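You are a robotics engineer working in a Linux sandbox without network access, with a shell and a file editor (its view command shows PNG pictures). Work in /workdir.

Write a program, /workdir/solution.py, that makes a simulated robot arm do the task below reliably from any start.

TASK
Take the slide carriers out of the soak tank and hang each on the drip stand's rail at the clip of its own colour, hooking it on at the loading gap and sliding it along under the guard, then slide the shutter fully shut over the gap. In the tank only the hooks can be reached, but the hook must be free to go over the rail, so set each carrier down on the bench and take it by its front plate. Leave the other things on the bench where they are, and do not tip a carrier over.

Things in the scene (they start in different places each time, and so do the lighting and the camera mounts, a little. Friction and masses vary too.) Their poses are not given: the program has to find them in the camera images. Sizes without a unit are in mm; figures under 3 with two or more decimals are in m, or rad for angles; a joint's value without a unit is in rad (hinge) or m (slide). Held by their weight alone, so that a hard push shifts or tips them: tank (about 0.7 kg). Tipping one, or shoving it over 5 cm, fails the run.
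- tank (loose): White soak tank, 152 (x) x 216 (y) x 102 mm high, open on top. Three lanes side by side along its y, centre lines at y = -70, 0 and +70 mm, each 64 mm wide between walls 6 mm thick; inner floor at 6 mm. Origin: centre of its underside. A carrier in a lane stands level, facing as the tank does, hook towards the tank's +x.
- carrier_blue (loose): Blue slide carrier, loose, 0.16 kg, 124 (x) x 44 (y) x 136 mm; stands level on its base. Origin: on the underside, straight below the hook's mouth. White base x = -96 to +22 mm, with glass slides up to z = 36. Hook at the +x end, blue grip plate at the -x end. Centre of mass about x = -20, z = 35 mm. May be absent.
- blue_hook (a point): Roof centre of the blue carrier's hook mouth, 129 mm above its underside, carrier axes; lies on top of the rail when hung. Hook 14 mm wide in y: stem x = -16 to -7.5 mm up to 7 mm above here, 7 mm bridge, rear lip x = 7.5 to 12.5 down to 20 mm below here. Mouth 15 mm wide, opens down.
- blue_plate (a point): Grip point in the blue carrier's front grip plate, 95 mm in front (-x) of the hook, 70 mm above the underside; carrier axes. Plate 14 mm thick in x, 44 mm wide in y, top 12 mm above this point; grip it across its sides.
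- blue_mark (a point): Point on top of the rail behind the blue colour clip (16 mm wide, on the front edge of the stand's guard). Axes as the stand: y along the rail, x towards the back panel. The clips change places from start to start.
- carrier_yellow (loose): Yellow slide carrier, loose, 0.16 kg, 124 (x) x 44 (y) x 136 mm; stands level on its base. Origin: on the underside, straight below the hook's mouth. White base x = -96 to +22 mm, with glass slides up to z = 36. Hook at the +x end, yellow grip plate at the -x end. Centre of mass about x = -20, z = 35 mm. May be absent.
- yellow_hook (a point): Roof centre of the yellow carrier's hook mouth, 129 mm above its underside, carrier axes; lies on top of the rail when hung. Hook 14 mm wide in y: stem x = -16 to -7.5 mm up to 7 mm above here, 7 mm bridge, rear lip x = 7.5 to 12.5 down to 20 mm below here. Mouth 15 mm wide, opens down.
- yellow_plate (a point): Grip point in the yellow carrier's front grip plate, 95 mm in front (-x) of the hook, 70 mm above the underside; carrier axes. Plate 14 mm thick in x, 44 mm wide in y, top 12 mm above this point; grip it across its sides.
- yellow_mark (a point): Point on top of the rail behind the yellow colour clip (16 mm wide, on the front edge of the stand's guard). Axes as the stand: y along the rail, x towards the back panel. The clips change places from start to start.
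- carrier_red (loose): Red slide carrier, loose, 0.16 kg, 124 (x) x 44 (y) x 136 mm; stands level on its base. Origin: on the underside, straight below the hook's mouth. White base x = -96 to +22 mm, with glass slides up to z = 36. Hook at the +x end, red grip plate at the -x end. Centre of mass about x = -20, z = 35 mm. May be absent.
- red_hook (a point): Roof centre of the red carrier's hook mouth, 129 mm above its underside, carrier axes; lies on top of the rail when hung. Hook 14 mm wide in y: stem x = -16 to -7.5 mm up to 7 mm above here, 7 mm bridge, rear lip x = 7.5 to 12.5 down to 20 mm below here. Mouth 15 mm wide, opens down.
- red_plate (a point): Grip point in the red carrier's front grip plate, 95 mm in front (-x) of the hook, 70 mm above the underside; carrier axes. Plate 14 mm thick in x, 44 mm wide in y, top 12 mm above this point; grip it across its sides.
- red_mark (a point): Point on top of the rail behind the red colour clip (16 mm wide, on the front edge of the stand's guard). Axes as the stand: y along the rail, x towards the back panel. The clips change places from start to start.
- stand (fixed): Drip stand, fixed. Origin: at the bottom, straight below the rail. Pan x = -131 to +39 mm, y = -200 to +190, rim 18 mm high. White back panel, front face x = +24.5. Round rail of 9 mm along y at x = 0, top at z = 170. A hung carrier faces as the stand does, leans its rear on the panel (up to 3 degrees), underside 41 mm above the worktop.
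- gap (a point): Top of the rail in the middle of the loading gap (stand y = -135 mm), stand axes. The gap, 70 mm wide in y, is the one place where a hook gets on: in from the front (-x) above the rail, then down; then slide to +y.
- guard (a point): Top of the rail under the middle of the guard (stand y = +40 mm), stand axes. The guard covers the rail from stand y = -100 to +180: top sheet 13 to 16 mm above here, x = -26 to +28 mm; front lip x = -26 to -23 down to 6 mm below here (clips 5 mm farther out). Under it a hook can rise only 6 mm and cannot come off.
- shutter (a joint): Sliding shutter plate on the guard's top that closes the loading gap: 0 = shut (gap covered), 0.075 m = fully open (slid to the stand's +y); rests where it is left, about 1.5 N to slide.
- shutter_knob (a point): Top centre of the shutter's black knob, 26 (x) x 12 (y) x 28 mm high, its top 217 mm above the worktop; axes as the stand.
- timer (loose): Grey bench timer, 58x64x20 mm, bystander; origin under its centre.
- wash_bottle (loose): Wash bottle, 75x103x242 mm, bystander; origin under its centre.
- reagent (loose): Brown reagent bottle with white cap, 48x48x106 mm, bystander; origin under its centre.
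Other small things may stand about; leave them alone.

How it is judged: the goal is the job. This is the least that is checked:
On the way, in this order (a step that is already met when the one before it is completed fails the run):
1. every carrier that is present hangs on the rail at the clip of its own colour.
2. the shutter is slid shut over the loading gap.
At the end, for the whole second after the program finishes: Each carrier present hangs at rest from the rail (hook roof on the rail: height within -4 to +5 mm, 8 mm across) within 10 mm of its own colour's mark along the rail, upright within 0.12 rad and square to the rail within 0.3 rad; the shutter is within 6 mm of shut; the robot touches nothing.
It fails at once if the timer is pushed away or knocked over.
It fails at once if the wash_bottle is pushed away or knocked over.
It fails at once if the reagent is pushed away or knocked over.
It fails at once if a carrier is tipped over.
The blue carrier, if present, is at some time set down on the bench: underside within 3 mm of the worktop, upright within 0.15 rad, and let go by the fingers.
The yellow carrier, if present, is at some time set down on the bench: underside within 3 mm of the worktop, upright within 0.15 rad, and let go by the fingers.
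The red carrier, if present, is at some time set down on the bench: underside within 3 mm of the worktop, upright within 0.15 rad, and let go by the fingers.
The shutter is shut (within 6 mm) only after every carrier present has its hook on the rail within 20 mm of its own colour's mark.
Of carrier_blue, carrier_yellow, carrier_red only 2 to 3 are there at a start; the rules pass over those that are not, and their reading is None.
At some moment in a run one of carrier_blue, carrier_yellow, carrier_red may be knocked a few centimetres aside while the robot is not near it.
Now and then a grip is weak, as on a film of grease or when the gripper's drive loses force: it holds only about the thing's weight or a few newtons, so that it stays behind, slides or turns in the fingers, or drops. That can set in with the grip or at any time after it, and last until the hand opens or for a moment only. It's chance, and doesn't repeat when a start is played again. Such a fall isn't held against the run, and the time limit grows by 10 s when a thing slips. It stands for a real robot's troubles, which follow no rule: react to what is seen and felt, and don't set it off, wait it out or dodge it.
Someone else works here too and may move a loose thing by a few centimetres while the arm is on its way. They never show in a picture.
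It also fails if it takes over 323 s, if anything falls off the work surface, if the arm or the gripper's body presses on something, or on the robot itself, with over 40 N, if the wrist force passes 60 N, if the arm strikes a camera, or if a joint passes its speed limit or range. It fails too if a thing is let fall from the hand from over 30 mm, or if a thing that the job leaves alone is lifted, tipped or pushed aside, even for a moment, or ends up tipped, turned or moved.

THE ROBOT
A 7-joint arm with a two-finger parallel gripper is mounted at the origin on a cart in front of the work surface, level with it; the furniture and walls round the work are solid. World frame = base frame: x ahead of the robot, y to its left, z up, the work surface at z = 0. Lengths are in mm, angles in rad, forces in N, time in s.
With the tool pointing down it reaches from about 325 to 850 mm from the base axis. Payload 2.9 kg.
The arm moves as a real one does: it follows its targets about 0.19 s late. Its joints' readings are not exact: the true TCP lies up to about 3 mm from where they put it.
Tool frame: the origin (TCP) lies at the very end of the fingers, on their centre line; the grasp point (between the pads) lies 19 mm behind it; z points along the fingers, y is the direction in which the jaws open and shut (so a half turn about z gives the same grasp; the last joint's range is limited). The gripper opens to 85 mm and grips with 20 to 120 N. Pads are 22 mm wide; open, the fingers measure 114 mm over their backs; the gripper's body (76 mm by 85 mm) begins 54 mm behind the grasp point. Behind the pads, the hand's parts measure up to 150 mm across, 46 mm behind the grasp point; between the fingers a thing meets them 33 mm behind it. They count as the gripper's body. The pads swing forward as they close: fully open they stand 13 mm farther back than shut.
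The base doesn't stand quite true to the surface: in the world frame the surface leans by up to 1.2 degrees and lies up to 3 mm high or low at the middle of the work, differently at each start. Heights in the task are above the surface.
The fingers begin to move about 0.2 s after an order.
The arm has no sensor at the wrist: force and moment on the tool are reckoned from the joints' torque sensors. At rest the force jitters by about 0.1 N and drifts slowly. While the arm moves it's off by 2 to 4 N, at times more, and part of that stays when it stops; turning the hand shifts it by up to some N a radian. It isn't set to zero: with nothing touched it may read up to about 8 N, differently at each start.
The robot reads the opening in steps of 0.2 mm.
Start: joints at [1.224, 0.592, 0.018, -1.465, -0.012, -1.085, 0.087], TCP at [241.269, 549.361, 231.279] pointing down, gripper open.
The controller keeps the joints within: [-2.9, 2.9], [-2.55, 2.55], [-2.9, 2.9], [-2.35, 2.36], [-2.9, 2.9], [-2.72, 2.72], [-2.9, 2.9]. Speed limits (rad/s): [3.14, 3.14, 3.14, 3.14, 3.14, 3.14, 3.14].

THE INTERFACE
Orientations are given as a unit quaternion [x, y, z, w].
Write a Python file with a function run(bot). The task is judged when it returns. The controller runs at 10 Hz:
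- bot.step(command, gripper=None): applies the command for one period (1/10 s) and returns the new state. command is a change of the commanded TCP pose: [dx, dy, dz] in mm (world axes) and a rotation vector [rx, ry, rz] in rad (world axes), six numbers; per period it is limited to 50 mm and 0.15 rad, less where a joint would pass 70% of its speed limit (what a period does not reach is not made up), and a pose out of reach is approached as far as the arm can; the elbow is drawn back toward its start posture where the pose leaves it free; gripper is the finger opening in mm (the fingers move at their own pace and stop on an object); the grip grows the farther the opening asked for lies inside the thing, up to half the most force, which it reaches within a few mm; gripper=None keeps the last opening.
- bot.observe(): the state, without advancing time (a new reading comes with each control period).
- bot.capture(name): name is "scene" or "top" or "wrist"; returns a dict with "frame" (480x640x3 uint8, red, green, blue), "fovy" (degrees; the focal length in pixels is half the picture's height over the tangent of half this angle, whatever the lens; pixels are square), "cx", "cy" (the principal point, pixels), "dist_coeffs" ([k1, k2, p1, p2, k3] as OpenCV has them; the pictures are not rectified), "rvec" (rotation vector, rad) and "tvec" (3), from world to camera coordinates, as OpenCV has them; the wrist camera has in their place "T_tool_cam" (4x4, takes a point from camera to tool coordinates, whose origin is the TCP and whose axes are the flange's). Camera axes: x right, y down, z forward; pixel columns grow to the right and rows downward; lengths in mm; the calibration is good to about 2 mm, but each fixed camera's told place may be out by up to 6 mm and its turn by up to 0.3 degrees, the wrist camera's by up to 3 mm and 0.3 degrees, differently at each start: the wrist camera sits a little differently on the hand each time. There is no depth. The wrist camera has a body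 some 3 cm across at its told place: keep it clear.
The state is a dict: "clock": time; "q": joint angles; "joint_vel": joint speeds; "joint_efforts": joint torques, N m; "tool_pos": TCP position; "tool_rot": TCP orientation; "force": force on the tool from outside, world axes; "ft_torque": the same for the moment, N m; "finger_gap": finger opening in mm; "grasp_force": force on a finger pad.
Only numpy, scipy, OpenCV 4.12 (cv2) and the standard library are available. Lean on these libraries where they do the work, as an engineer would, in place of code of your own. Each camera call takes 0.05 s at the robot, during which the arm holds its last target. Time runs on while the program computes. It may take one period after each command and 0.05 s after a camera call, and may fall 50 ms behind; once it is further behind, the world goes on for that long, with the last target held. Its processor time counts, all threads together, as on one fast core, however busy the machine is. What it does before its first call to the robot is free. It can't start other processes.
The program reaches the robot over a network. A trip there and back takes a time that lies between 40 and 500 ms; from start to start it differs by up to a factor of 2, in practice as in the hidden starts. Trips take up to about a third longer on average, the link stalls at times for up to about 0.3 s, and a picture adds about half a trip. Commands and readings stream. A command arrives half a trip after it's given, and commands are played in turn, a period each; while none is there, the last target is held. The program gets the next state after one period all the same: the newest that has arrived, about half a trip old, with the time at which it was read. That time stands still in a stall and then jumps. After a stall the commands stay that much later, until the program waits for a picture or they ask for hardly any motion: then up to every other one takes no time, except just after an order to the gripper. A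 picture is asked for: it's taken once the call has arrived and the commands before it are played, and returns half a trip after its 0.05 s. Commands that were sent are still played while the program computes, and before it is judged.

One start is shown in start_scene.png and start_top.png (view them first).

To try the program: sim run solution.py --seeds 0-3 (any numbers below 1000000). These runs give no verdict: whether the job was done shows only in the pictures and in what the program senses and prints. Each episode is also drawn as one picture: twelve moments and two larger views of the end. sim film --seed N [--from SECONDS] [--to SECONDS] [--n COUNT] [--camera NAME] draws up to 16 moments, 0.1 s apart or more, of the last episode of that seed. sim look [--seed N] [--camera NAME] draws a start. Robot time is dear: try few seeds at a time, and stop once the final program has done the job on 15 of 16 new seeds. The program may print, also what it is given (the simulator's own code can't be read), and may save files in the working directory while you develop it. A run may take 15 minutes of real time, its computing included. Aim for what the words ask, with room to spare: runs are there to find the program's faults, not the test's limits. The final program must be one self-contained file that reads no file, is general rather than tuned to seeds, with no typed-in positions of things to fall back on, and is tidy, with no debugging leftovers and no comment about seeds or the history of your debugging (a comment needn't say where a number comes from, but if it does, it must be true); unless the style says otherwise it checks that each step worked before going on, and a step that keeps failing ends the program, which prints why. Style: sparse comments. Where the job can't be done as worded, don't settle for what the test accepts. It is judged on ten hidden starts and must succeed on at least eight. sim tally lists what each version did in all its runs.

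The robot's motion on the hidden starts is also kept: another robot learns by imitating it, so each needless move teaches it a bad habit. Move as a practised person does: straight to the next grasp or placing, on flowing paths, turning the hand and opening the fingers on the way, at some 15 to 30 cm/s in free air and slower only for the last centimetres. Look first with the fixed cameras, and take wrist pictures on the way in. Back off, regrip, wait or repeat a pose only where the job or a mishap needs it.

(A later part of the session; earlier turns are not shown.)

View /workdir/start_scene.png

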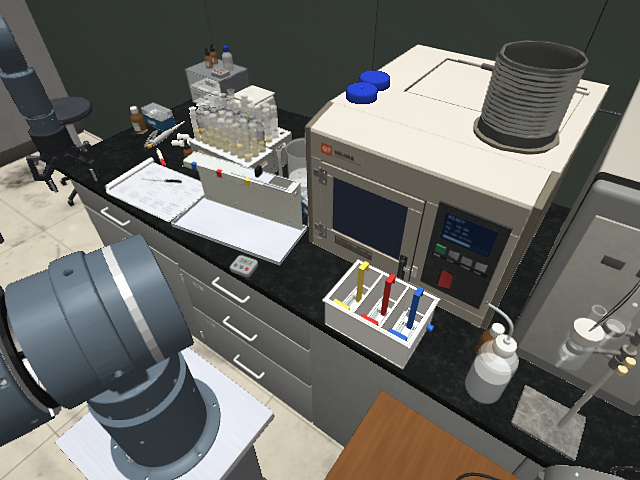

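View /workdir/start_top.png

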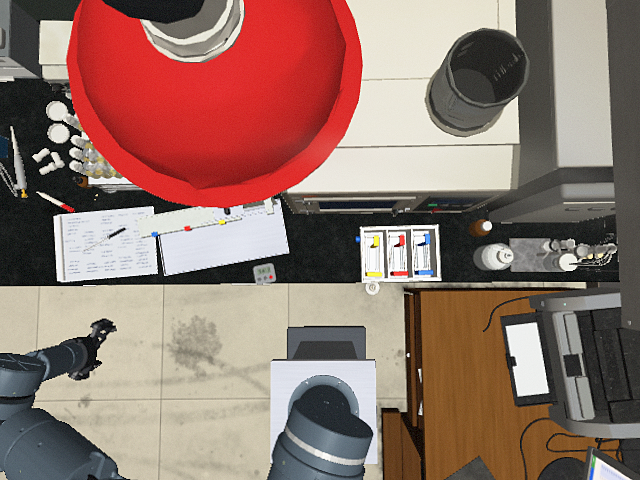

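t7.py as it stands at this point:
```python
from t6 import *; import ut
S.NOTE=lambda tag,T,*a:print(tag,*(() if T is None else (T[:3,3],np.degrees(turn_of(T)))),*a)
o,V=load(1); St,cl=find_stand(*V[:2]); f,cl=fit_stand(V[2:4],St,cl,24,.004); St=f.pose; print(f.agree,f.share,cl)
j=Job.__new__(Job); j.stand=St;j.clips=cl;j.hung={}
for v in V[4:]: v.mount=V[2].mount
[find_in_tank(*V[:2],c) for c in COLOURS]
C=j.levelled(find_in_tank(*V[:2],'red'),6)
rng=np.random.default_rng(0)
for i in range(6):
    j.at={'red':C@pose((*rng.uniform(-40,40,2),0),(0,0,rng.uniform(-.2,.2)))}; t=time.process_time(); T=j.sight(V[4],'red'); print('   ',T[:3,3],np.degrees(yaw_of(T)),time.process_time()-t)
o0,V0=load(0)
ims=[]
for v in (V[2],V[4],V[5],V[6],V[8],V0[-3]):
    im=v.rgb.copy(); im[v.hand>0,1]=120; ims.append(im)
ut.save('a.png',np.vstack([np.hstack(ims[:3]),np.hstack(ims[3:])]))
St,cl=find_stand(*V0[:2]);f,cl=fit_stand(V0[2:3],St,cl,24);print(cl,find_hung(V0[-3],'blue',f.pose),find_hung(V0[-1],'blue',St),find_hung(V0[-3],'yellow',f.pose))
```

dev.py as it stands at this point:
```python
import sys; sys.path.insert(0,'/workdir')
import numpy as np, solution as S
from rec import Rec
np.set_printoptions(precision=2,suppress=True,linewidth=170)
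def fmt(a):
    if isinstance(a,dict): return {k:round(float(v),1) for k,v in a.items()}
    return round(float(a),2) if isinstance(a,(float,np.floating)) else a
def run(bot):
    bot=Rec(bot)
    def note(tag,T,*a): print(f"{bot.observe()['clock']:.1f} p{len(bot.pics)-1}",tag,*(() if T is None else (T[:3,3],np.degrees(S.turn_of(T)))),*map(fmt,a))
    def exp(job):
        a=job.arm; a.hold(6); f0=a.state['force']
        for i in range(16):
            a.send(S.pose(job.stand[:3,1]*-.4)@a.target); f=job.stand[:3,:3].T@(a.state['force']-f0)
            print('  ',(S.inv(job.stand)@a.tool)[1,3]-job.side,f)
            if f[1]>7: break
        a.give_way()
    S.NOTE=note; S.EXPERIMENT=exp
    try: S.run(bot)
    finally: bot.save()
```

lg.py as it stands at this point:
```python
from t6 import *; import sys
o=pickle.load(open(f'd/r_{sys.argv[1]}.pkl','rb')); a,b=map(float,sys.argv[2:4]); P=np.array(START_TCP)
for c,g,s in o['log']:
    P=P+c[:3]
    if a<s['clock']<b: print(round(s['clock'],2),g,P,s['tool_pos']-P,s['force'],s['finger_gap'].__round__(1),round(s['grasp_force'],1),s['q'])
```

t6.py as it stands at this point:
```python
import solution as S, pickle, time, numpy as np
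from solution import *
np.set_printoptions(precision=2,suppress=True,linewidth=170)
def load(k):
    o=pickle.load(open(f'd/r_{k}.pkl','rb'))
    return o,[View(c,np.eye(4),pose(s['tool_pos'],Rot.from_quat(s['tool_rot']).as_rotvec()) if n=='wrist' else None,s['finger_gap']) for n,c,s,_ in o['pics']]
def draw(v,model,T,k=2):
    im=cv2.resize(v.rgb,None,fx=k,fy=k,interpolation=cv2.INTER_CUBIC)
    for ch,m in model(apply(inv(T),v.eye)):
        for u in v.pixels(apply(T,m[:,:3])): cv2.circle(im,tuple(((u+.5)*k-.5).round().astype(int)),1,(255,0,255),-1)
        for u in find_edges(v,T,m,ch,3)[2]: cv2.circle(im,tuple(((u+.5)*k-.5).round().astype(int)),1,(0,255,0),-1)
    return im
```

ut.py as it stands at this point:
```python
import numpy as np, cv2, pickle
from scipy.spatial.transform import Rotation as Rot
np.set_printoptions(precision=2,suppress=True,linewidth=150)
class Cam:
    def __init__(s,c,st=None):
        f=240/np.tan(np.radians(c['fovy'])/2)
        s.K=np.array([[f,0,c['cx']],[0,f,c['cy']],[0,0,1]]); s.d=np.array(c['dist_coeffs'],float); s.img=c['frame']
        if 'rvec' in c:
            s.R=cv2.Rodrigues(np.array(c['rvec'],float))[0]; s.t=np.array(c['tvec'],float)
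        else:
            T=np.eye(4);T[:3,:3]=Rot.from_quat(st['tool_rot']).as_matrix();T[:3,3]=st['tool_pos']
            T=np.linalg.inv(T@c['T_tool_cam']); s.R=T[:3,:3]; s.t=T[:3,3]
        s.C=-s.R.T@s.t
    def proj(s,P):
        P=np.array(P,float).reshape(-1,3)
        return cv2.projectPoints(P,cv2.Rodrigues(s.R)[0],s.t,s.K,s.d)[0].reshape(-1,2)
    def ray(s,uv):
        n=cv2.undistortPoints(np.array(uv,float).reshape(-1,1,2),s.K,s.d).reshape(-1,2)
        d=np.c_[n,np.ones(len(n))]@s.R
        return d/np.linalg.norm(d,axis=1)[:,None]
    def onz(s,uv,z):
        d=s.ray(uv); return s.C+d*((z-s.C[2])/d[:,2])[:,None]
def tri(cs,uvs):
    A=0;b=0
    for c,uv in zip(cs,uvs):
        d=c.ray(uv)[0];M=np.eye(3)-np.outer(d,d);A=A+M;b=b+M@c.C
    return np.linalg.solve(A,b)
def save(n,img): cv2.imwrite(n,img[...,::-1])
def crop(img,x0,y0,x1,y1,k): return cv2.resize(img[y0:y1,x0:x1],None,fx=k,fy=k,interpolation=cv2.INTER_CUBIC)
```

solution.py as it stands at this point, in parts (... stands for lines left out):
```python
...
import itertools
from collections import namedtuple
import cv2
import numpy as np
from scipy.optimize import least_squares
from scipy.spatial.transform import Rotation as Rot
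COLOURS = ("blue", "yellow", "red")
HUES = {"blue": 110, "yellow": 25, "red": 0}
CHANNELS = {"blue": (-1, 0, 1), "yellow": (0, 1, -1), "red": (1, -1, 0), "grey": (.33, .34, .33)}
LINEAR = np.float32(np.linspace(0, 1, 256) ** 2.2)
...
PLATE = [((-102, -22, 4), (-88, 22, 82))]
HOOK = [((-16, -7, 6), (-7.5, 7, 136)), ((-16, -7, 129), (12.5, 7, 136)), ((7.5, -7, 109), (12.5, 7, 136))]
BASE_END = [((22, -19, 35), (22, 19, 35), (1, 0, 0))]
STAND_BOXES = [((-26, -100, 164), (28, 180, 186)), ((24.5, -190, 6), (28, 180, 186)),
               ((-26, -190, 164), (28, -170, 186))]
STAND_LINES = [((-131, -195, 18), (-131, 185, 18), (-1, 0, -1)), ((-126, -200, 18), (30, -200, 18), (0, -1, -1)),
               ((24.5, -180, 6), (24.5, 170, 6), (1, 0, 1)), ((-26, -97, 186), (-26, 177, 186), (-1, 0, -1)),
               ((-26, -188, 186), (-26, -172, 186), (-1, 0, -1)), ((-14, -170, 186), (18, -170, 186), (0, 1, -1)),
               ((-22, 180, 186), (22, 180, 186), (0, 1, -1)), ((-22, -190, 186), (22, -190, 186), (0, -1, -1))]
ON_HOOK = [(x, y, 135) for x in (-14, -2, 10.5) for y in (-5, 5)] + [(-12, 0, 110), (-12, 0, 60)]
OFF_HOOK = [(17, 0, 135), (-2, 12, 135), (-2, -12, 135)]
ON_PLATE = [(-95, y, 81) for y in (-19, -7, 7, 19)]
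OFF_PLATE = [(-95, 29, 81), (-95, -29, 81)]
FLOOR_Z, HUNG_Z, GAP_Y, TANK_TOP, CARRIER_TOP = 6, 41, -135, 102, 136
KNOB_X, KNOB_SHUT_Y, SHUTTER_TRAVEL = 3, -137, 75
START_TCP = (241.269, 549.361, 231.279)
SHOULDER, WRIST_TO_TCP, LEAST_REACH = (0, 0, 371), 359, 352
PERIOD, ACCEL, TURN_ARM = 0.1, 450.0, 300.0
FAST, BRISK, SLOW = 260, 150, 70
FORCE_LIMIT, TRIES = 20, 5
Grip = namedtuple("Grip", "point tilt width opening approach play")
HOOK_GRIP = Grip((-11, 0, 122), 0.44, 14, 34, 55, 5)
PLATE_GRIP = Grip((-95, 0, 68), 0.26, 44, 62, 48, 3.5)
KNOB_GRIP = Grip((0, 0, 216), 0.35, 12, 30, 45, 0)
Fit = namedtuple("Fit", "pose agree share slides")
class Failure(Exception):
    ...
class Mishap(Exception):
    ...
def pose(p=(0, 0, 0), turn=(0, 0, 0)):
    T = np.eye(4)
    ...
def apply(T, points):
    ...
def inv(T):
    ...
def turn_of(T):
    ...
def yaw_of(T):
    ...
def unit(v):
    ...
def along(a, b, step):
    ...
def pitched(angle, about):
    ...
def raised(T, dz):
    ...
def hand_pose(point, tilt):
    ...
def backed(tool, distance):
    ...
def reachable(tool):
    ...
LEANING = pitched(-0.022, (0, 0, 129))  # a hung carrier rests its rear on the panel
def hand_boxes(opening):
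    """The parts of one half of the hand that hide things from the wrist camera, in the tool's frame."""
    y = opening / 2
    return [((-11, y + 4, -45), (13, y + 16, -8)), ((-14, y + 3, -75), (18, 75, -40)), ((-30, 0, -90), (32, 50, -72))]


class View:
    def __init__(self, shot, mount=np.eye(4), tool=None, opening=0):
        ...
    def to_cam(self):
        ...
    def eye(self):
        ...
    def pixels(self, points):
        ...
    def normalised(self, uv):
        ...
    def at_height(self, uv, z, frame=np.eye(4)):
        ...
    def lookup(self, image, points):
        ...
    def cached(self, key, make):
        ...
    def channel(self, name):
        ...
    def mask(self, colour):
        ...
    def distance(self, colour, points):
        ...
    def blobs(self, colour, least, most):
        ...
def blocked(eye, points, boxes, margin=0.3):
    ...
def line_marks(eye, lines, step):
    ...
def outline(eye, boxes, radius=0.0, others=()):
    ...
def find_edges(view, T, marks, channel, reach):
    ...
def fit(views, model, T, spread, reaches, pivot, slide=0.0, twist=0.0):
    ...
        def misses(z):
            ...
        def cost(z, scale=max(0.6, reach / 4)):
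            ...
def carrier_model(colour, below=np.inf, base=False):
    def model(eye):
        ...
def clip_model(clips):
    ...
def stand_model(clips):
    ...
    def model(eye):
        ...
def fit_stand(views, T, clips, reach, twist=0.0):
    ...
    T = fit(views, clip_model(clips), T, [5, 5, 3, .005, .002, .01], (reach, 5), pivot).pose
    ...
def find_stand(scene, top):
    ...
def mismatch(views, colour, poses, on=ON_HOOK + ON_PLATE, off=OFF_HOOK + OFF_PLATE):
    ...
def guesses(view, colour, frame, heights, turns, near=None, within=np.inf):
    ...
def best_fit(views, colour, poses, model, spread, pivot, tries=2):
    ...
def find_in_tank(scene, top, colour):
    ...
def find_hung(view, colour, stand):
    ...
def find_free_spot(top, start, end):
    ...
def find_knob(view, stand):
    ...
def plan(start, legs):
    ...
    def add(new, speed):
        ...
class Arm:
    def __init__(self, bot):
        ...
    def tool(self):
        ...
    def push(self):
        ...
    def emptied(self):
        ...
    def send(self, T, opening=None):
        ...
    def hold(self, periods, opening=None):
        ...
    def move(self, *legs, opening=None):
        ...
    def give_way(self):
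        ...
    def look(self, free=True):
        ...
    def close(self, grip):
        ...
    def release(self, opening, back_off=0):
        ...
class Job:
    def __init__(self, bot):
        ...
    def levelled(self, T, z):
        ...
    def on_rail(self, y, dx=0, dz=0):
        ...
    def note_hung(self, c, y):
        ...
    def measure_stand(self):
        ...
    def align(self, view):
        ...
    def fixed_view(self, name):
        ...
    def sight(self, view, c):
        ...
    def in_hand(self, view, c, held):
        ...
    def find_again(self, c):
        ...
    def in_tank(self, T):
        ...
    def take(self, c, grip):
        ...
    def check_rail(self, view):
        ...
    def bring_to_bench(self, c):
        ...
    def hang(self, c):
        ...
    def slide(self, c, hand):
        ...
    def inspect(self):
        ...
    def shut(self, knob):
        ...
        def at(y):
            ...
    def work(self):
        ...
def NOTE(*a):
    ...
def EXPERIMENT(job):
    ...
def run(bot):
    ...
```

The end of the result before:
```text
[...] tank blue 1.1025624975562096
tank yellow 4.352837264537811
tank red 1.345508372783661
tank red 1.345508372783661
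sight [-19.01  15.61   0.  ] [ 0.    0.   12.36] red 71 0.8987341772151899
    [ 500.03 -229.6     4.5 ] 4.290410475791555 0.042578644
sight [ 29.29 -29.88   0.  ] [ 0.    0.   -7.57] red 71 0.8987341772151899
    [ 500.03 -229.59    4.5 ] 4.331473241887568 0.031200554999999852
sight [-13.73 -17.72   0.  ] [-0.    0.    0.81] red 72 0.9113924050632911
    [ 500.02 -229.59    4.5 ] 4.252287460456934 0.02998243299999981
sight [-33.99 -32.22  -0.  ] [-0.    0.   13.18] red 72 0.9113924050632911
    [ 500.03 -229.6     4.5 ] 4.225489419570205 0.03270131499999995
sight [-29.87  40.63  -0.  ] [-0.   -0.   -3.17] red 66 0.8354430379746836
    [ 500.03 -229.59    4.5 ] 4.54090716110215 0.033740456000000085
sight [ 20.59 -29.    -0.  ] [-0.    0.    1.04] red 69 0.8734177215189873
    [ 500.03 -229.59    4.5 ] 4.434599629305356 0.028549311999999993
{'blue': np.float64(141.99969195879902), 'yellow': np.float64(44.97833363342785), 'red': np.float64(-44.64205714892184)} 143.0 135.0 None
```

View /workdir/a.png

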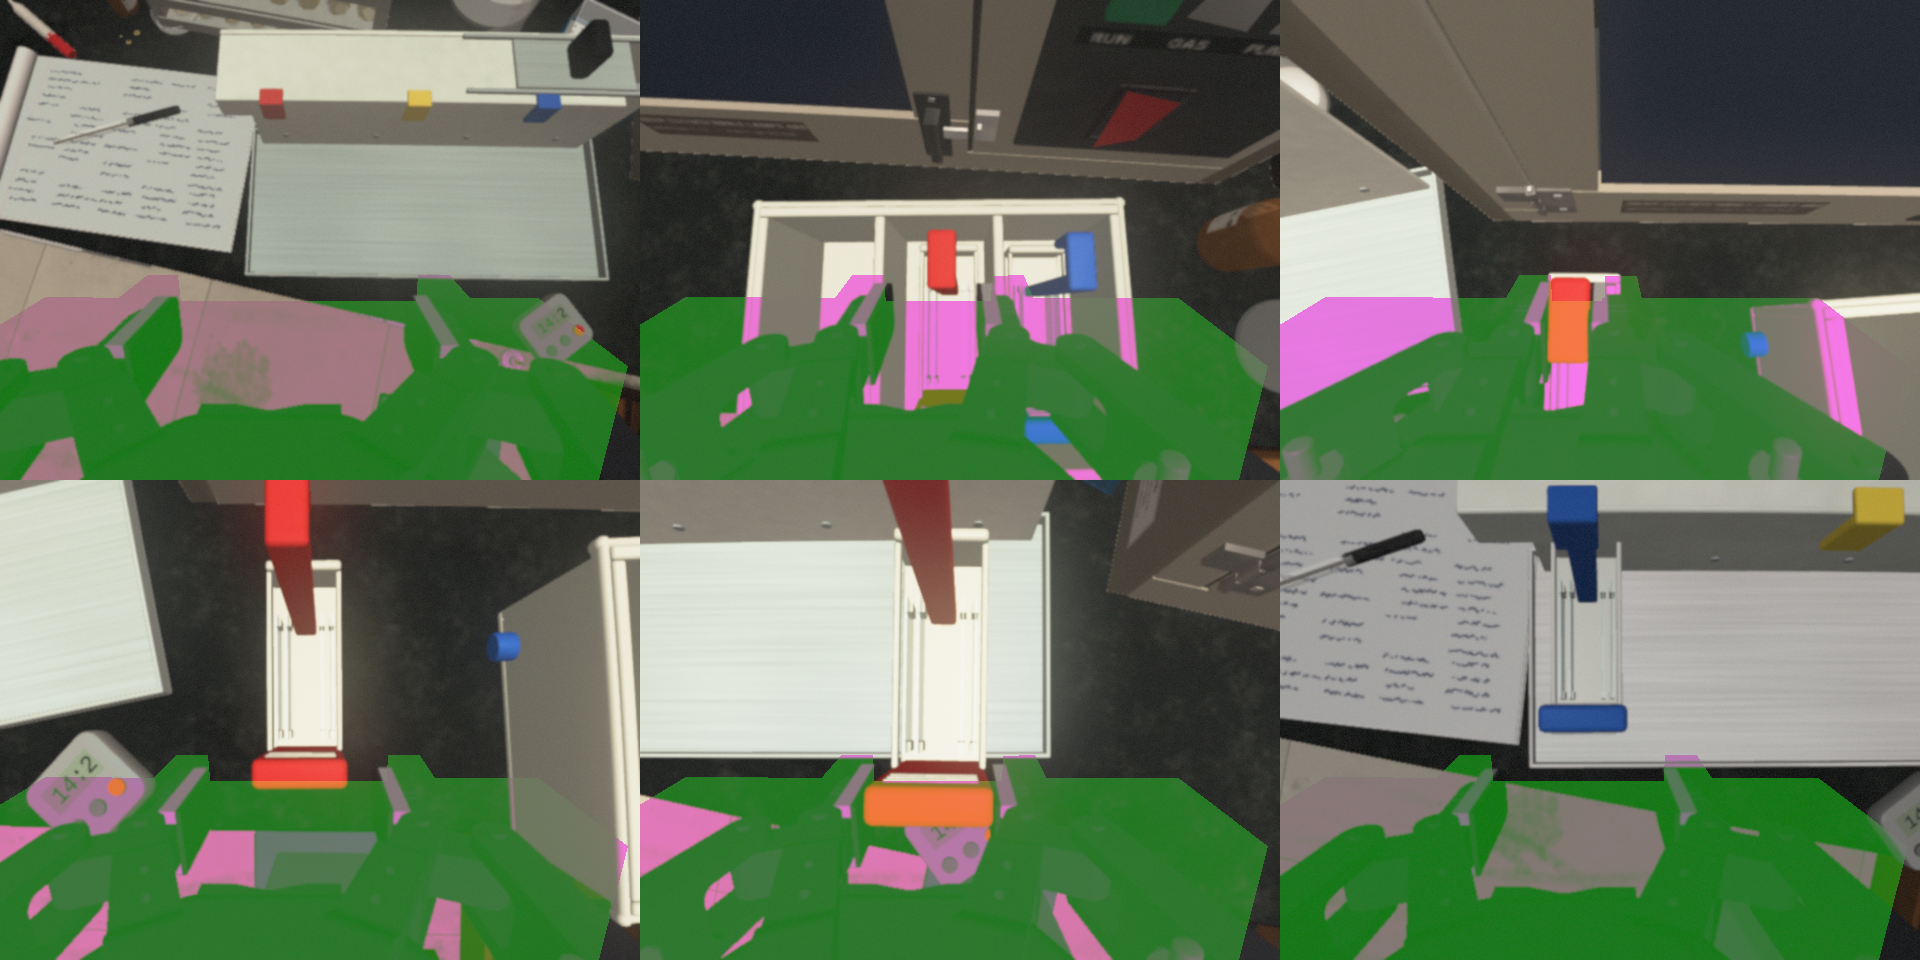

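```bash
cd /workdir; python3 - <<'E'
s=open('solution.py').read()
s=s.replace('''    y = opening / 2
    return [((-11, y + 4, -45), (13, y + 16, -8)), ((-14, y + 3, -75), (18, 75, -40)), ((-30, 0, -90), (32, 50, -72))]''',
'''    y, z = opening / 2, -13 * (opening / 85) ** 2
    return [((-11, y + 3, z - 40), (11, y + 9, z)), ((-12, y + 2, -80), (10, y + 30, z - 40)),
            ((-12, y + 30, -80), (6, 70, z - 50)), ((-12, 0, -90), (8, 50, -73))]''')
open('solution.py','w').write(s)
E
cat >> t7.py <<'E'
ut.save('b.png',np.hstack([V0[-1].rgb,V0[-2].rgb]))
E
python3 t7.py | tail -3
```

View /workdir/a.png

```bash
cd /workdir; sim run dev.py --seeds 1-2
```

```text
sight [ 20.58 -29.    -0.  ] [ 0.   -0.    0.45] red 85 0.85
    [ 500.02 -229.59    4.52] 3.8429946478577097 0.025004059999999884
{'blue': np.float64(141.98004321306823), 'yellow': np.float64(44.97105020862665), 'red': np.float64(-44.6421997561092)} 143.0 135.0 None
```

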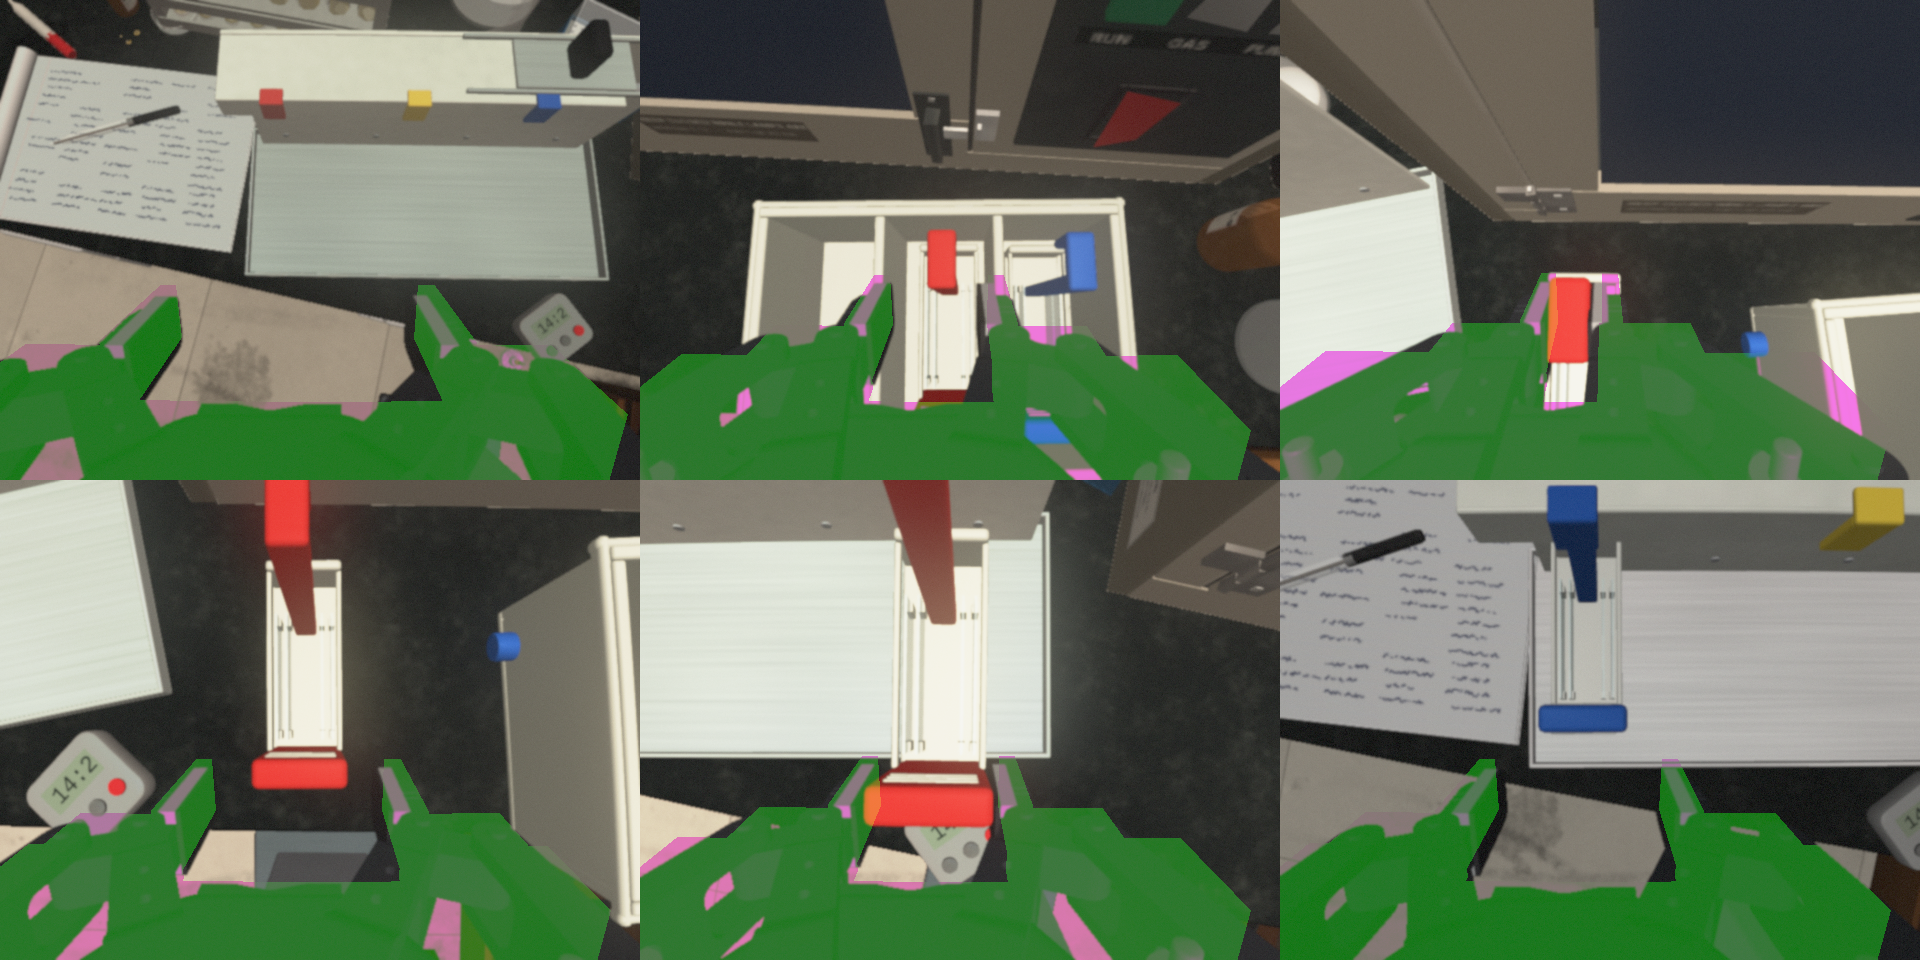

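```text
seed 1: ran (39.89 s, 0.47 s of it while the program computed)
  peaks (forces smoothed over 0.04 s; joint_speed as a share of its limit): {'wrist_N': 19.94, 'joint_speed': 0.43}
  printed:
    0.5 p1 tank blue 1.1
    0.5 p1 tank yellow 4.35
    0.5 p1 tank red 1.35
    5.4 p3 stand [559.89 329.04  -1.43] [ 0.18  1.04 11.27] 479 0.78 {'blue': -52.3, 'yellow': 34.4, 'red': 139.2} [-0.03 -0.07  0.14]
    5.4 p3 spot [534.42   9.63  -1.39] [ 0.08  1.05 -0.  ]
    8.4 p4 sight [-5.17  0.07  0.  ] [0.   0.   0.87] red 87 0.85
    13.3 p5 hand [ 1.95  1.88 -1.44] [ 0.09  0.07 -0.29] red 75 0.74 2.55 [0. 0. 0.] 58.46
    16.4 p6 sight [ 1.95  0.8  -0.  ] [-0. -0.  0.] red 110 0.71
    19.0 p7 hand [ 0.59  0.18 -0.03] [ 0.04 -0.02 -1.06] red 170 0.96 0.61 [0. 0. 0.] 61.32
    20.9 p8 hand [0.63 0.2  0.11] [ 0.04 -0.03 -1.05] red 163 0.92 0.65 [0. 0. 0.] 61.3
    22.8 p9 hand [ 0.75  0.16 -0.13] [ 0.01 -0.18 -1.06] red 156 0.88 0.88 [0.59 1.98 1.29] 61.36
    30.4 p10 sight [-4.14  0.25 -0.  ] [0.   0.   0.35] blue 90 0.86
    35.5 p11 hand [ 1.99  1.72 -2.21] [ 0.1  -0.07 -0.5 ] blue 76 0.76 3.07 [0. 0. 0.] 58.55
    38.5 p12 sight [ 1.33  0.01 -0.  ] [ 0.    0.   -0.16] blue 66 0.42
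    Stopped: it is not where it was.
    saved 2
seed 2: stopped at 51.18 s: the force at the wrist passed 60 N (51.18 s, 0.98 s of it while the program computed)
  peaks (forces smoothed over 0.04 s; joint_speed as a share of its limit): {'wrist_N': 60.17, 'joint_speed': 0.38}
  printed:
    0.6 p1 tank blue 0.73
    0.6 p1 tank yellow 0.72
    0.6 p1 tank red 4.94
    5.5 p3 stand [558.46 304.54   2.52] [ 0.76 -0.24 16.34] 578 0.93 {'blue': 39.7, 'yellow': -52.7, 'red': 139.9} [0.   0.22 0.41]
    5.5 p3 spot [536.94 -31.83  -2.11] [ 0.78 -0.13  0.  ]
    8.5 p4 sight [-3.62 -5.49 -0.  ] [-0.    0.   -0.65] blue 64 0.65
    13.9 p5 hand [ 5.26  1.06 -4.13] [ 0.3  -2.07 -0.94] blue 80 0.75 9.24 [0. 0. 0.] 58.58
    16.7 p6 sight [-6.92 -3.36  0.  ] [0.   0.   0.51] blue 136 0.78
    19.5 p7 hand [0.45 0.32 0.45] [0.28 0.36 0.09] blue 161 0.95 1.34 [0. 0. 0.] 61.12
    21.5 p8 hand [0.48 0.34 0.5 ] [0.29 0.33 0.15] blue 158 0.93 1.32 [0. 0. 0.] 61.19
    23.4 p9 hand [0.49 0.29 0.46] [0.26 0.34 0.12] blue 161 0.95 1.33 [-0.05 -0.35  1.35] 61.21
    29.5 p10 sight [ 0.02 -2.48 -0.  ] [ 0.    0.   -0.41] yellow 54 0.5
    34.2 p11 hand [ 5.02  1.26 -3.4 ] [ 0.3  -2.13 -0.45] yellow 74 0.69 8.6 [0. 0. 0.] 59.54
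    37.2 p12 sight [-6.73 -3.78 -0.  ] [0.  0.  0.3] yellow 115 0.66
    37.4 p13 rail blue -4.66
    40.1 p14 hand [ 0.33  0.26 -1.  ] [ 0.21 -0.08 -0.11] yellow 120 0.7 1.18 [0. 0. 0.] 61.1
    42.6 p15 hand [-1.12  0.13 -2.7 ] [ 0.09  1.02 -0.16] yellow 109 0.63 2.97 [0. 0. 0.] 61.18
    44.8 p16 hand [ 0.04  0.16 -1.17] [ 0.16  0.21 -0.15] yellow 103 0.6 1.28 [1.35 0.47 0.43] 61.17
    48.5 p17 rail blue -5.66
    48.5 p17 rail yellow 0.23
    48.5 p17 sight [ 3.23  3.3  -0.05] [ 0.52 -1.54 -0.21] blue 49 0.73
    48.5 p17 sight [ 1.93 -1.41 -0.02] [ 0.05 -1.07  0.44] yellow 44 0.67
    48.5 p17 knob -65.75 -0.24
    Stopped: the hand met an obstacle.
    saved 3
seed 1 drawn, picture: /workdir/pics/film_6_1.png
seed 2 drawn, picture: /workdir/pics/film_6_2.png
2 run
```

```bash
cd /workdir; python3 lg.py 3 48.4 52; cat > t8.py <<'E'
from t6 import *; import ut
def setup(k):
    o,V=load(k); St,cl=find_stand(*V[:2]); print(cl); f,cl=fit_stand(V[2:4],St,cl,24,.004)
    j=Job.__new__(Job); j.stand=f.pose;j.clips=cl;j.hung={}
    for v in V[4:]:
        if v.tool is not None: v.mount=V[2].mount
    return o,V,j
if __name__=='__main__':
  o,V,j=setup(2); print(j.clips)
  a=np.vstack([draw(v,stand_model(j.clips),j.stand,3)[60:620,300:1900] for v in V[2:4]])
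  j.at={'blue':j.levelled(pose((534.4,9.6,0)),0)}
  p=guesses(V[12],'blue',j.at['blue'],[0],[(0,0,0)],j.at['blue'],70); T=best_fit([V[12]],'blue',p,carrier_model('blue'),[8,8,0,0,0,.1],(-30,0,110)).pose
  b=[draw(V[12],carrier_model('blue'),T,3)[:1100,700:1200]]
  o,V,j=setup(3); j.at={'yellow':j.levelled(pose((530,-35,0)),0)}; T=j.sight(V[12],'yellow')
  b+=[draw(V[12],carrier_model('yellow'),T,3)[:1100,700:1200]]
  T=V[15].tool@inv(T@hand_pose(PLATE_GRIP.point,PLATE_GRIP.tilt))@T
  b+=[draw(V[15],carrier_model('yellow'),T,3)[:1100,700:1200]]
  T=V[11].tool@inv(hand_pose(HOOK_GRIP.point,HOOK_GRIP.tilt))
  b+=[draw(V[11],carrier_model('yellow',base=True),T,3)[300:1400,700:1200]]
  ut.save('a.png',a); ut.save('b.png',np.hstack(b))
E
python3 t8.py
```

View /workdir/a.png

View /workdir/b.png

View /workdir/pics/film_6_2.png

```text
48.59 None [447.19 267.09 248.77] [-2.76 -0.39  0.92] [-0.52 -2.72 -4.9 ] 62.0 0.0 [ 1.08  0.41 -0.45 -1.93  0.09 -0.51  0.35]
48.69 None [453.16 265.6  248.45] [-9.29  2.44  0.88] [-0.26 -3.11 -4.63] 62.0 0.0 [ 1.08  0.41 -0.44 -1.93  0.09 -0.51  0.35]
48.8 None [463.11 263.12 247.91] [-18.93   5.45   0.73] [-0.69 -2.28 -4.1 ] 62.0 0.0 [ 1.08  0.41 -0.44 -1.93  0.09 -0.51  0.35]
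48.89 None [477.05 259.64 247.15] [-29.2    8.08   1.66] [-2.47 -1.53 -4.26] 62.0 0.0 [ 1.06  0.41 -0.43 -1.93  0.09 -0.51  0.34]
49.0 None [494.79 255.22 246.19] [-37.95  11.15   4.4 ] [-3.16 -0.6  -4.23] 62.0 0.0 [ 1.03  0.41 -0.42 -1.91  0.09 -0.51  0.32]
49.1 None [514.52 250.3  245.12] [-46.37  13.05   7.63] [-3.75 -0.84 -4.22] 62.0 0.0 [ 0.99  0.41 -0.4  -1.9   0.09 -0.51  0.3 ]
49.18 30 [532.77 245.75 244.13] [-52.13  14.4    9.2 ] [-2.78 -1.08 -4.47] 62.0 0.0 [ 0.95  0.42 -0.38 -1.88  0.09 -0.52  0.27]
49.3 30 [547.62 242.1  243.05] [-46.77  12.79   9.31] [-3.14 -0.91 -4.49] 62.0 0.0 [ 0.88  0.43 -0.35 -1.85  0.09 -0.53  0.24]
49.39 30 [559.62 239.52 240.48] [-41.99  10.91  10.69] [-2.85 -2.14 -4.85] 62.0 0.0 [ 0.83  0.45 -0.32 -1.82  0.09 -0.54  0.21]
49.5 30 [569.07 238.24 234.79] [-32.98   7.07  15.01] [-2.47 -2.19 -5.16] 48.8 0.0 [ 0.78  0.46 -0.29 -1.79  0.1  -0.55  0.18]
49.6 30 [575.23 238.23 227.14] [-24.66   3.3   20.99] [-2.37 -1.33 -3.68] 33.8 0.0 [ 0.74  0.48 -0.27 -1.76  0.1  -0.56  0.16]
49.7 30 [578.56 238.86 219.98] [-16.25   0.17  24.82] [-1.82 -1.01 -3.09] 30.0 0.0 [ 0.71  0.49 -0.26 -1.75  0.1  -0.56  0.14]
49.79 30 [580.86 239.59 213.59] [-12.5   -1.78  24.66] [-2.01 -0.75 -2.8 ] 30.0 0.0 [ 0.69  0.51 -0.24 -1.74  0.1  -0.56  0.13]
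49.89 30 [583.   240.3  207.52] [-12.21  -3.58  20.18] [-1.93 -1.59 -2.78] 30.0 0.0 [ 0.67  0.53 -0.23 -1.73  0.11 -0.56  0.12]
49.99 30 [584.7  240.86 202.73] [-8.87 -2.8  16.94] [-1.8  -2.22 -2.37] 30.0 0.0 [ 0.66  0.54 -0.23 -1.73  0.11 -0.54  0.12]
50.1 30 [585.53 241.13 200.38] [-6.14 -1.87 12.18] [-2.09 -2.39 -2.64] 30.0 0.0 [ 0.66  0.55 -0.22 -1.73  0.11 -0.52  0.12]
50.2 30 [585.7  241.19 199.89] [-3.5  -0.89  7.39] [-1.96 -1.9  -2.45] 30.0 0.0 [ 0.65  0.56 -0.21 -1.73  0.11 -0.51  0.12]
50.29 0 [585.7  241.19 199.89] [-1.69 -0.24  3.65] [-2.05 -1.64 -2.55] 30.0 0.0 [ 0.65  0.57 -0.21 -1.73  0.11 -0.5   0.12]
50.39 0 [585.7  241.19 199.89] [-0.44  0.29  1.51] [-2.1  -1.59 -2.14] 30.0 0.0 [ 0.64  0.57 -0.21 -1.73  0.11 -0.5   0.12]
50.5 0 [585.7  241.19 199.89] [0.4  0.85 1.15] [-2.29 -1.74 -2.38] 30.0 0.0 [ 0.64  0.58 -0.2  -1.73  0.11 -0.5   0.12]
50.6 0 [585.7  241.19 199.89] [0.79 1.31 1.12] [-2.11 -1.93 -2.76] 17.9 0.0 [ 0.64  0.58 -0.2  -1.73  0.11 -0.49  0.12]
50.69 0 [585.7  241.19 199.89] [0.81 1.38 1.16] [-4.35 -1.75  2.74] 10.8 59.7 [ 0.64  0.57 -0.2  -1.73  0.11 -0.49  0.12]
50.8 None [586.6  238.1  199.85] [-0.04  4.48  1.17] [-9.14 -3.79  7.31] 10.8 60.7 [ 0.64  0.57 -0.2  -1.73  0.11 -0.5   0.12]
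50.9 None [588.41 231.96 199.77] [-1.81 10.63  1.23] [-11.81  -3.83  10.29] 10.8 61.2 [ 0.64  0.57 -0.2  -1.73  0.11 -0.5   0.12]
50.99 None [591.36 221.89 199.64] [-4.48 19.97  1.29] [-17.26  -4.36  17.34] 10.8 62.3 [ 0.64  0.57 -0.2  -1.73  0.11 -0.5   0.12]
51.08 None [586.   241.73 202.14] [ 1.94 -3.07 -1.37] [-26.66  -5.8   31.52] 10.8 65.1 [ 0.63  0.57 -0.2  -1.73  0.11 -0.5   0.12]
{'blue': np.float64(-51.95859931178706), 'yellow': np.float64(35.96531421655662), 'red': np.float64(140.24548995390649)}
{'blue': np.float64(-52.27404017735542), 'yellow': np.float64(34.3772110700604), 'red': np.float64(139.1912125614513)}
{'blue': np.float64(46.05470460663418), 'yellow': np.float64(-54.62554551262558), 'red': np.float64(147.95717389754273)}
```

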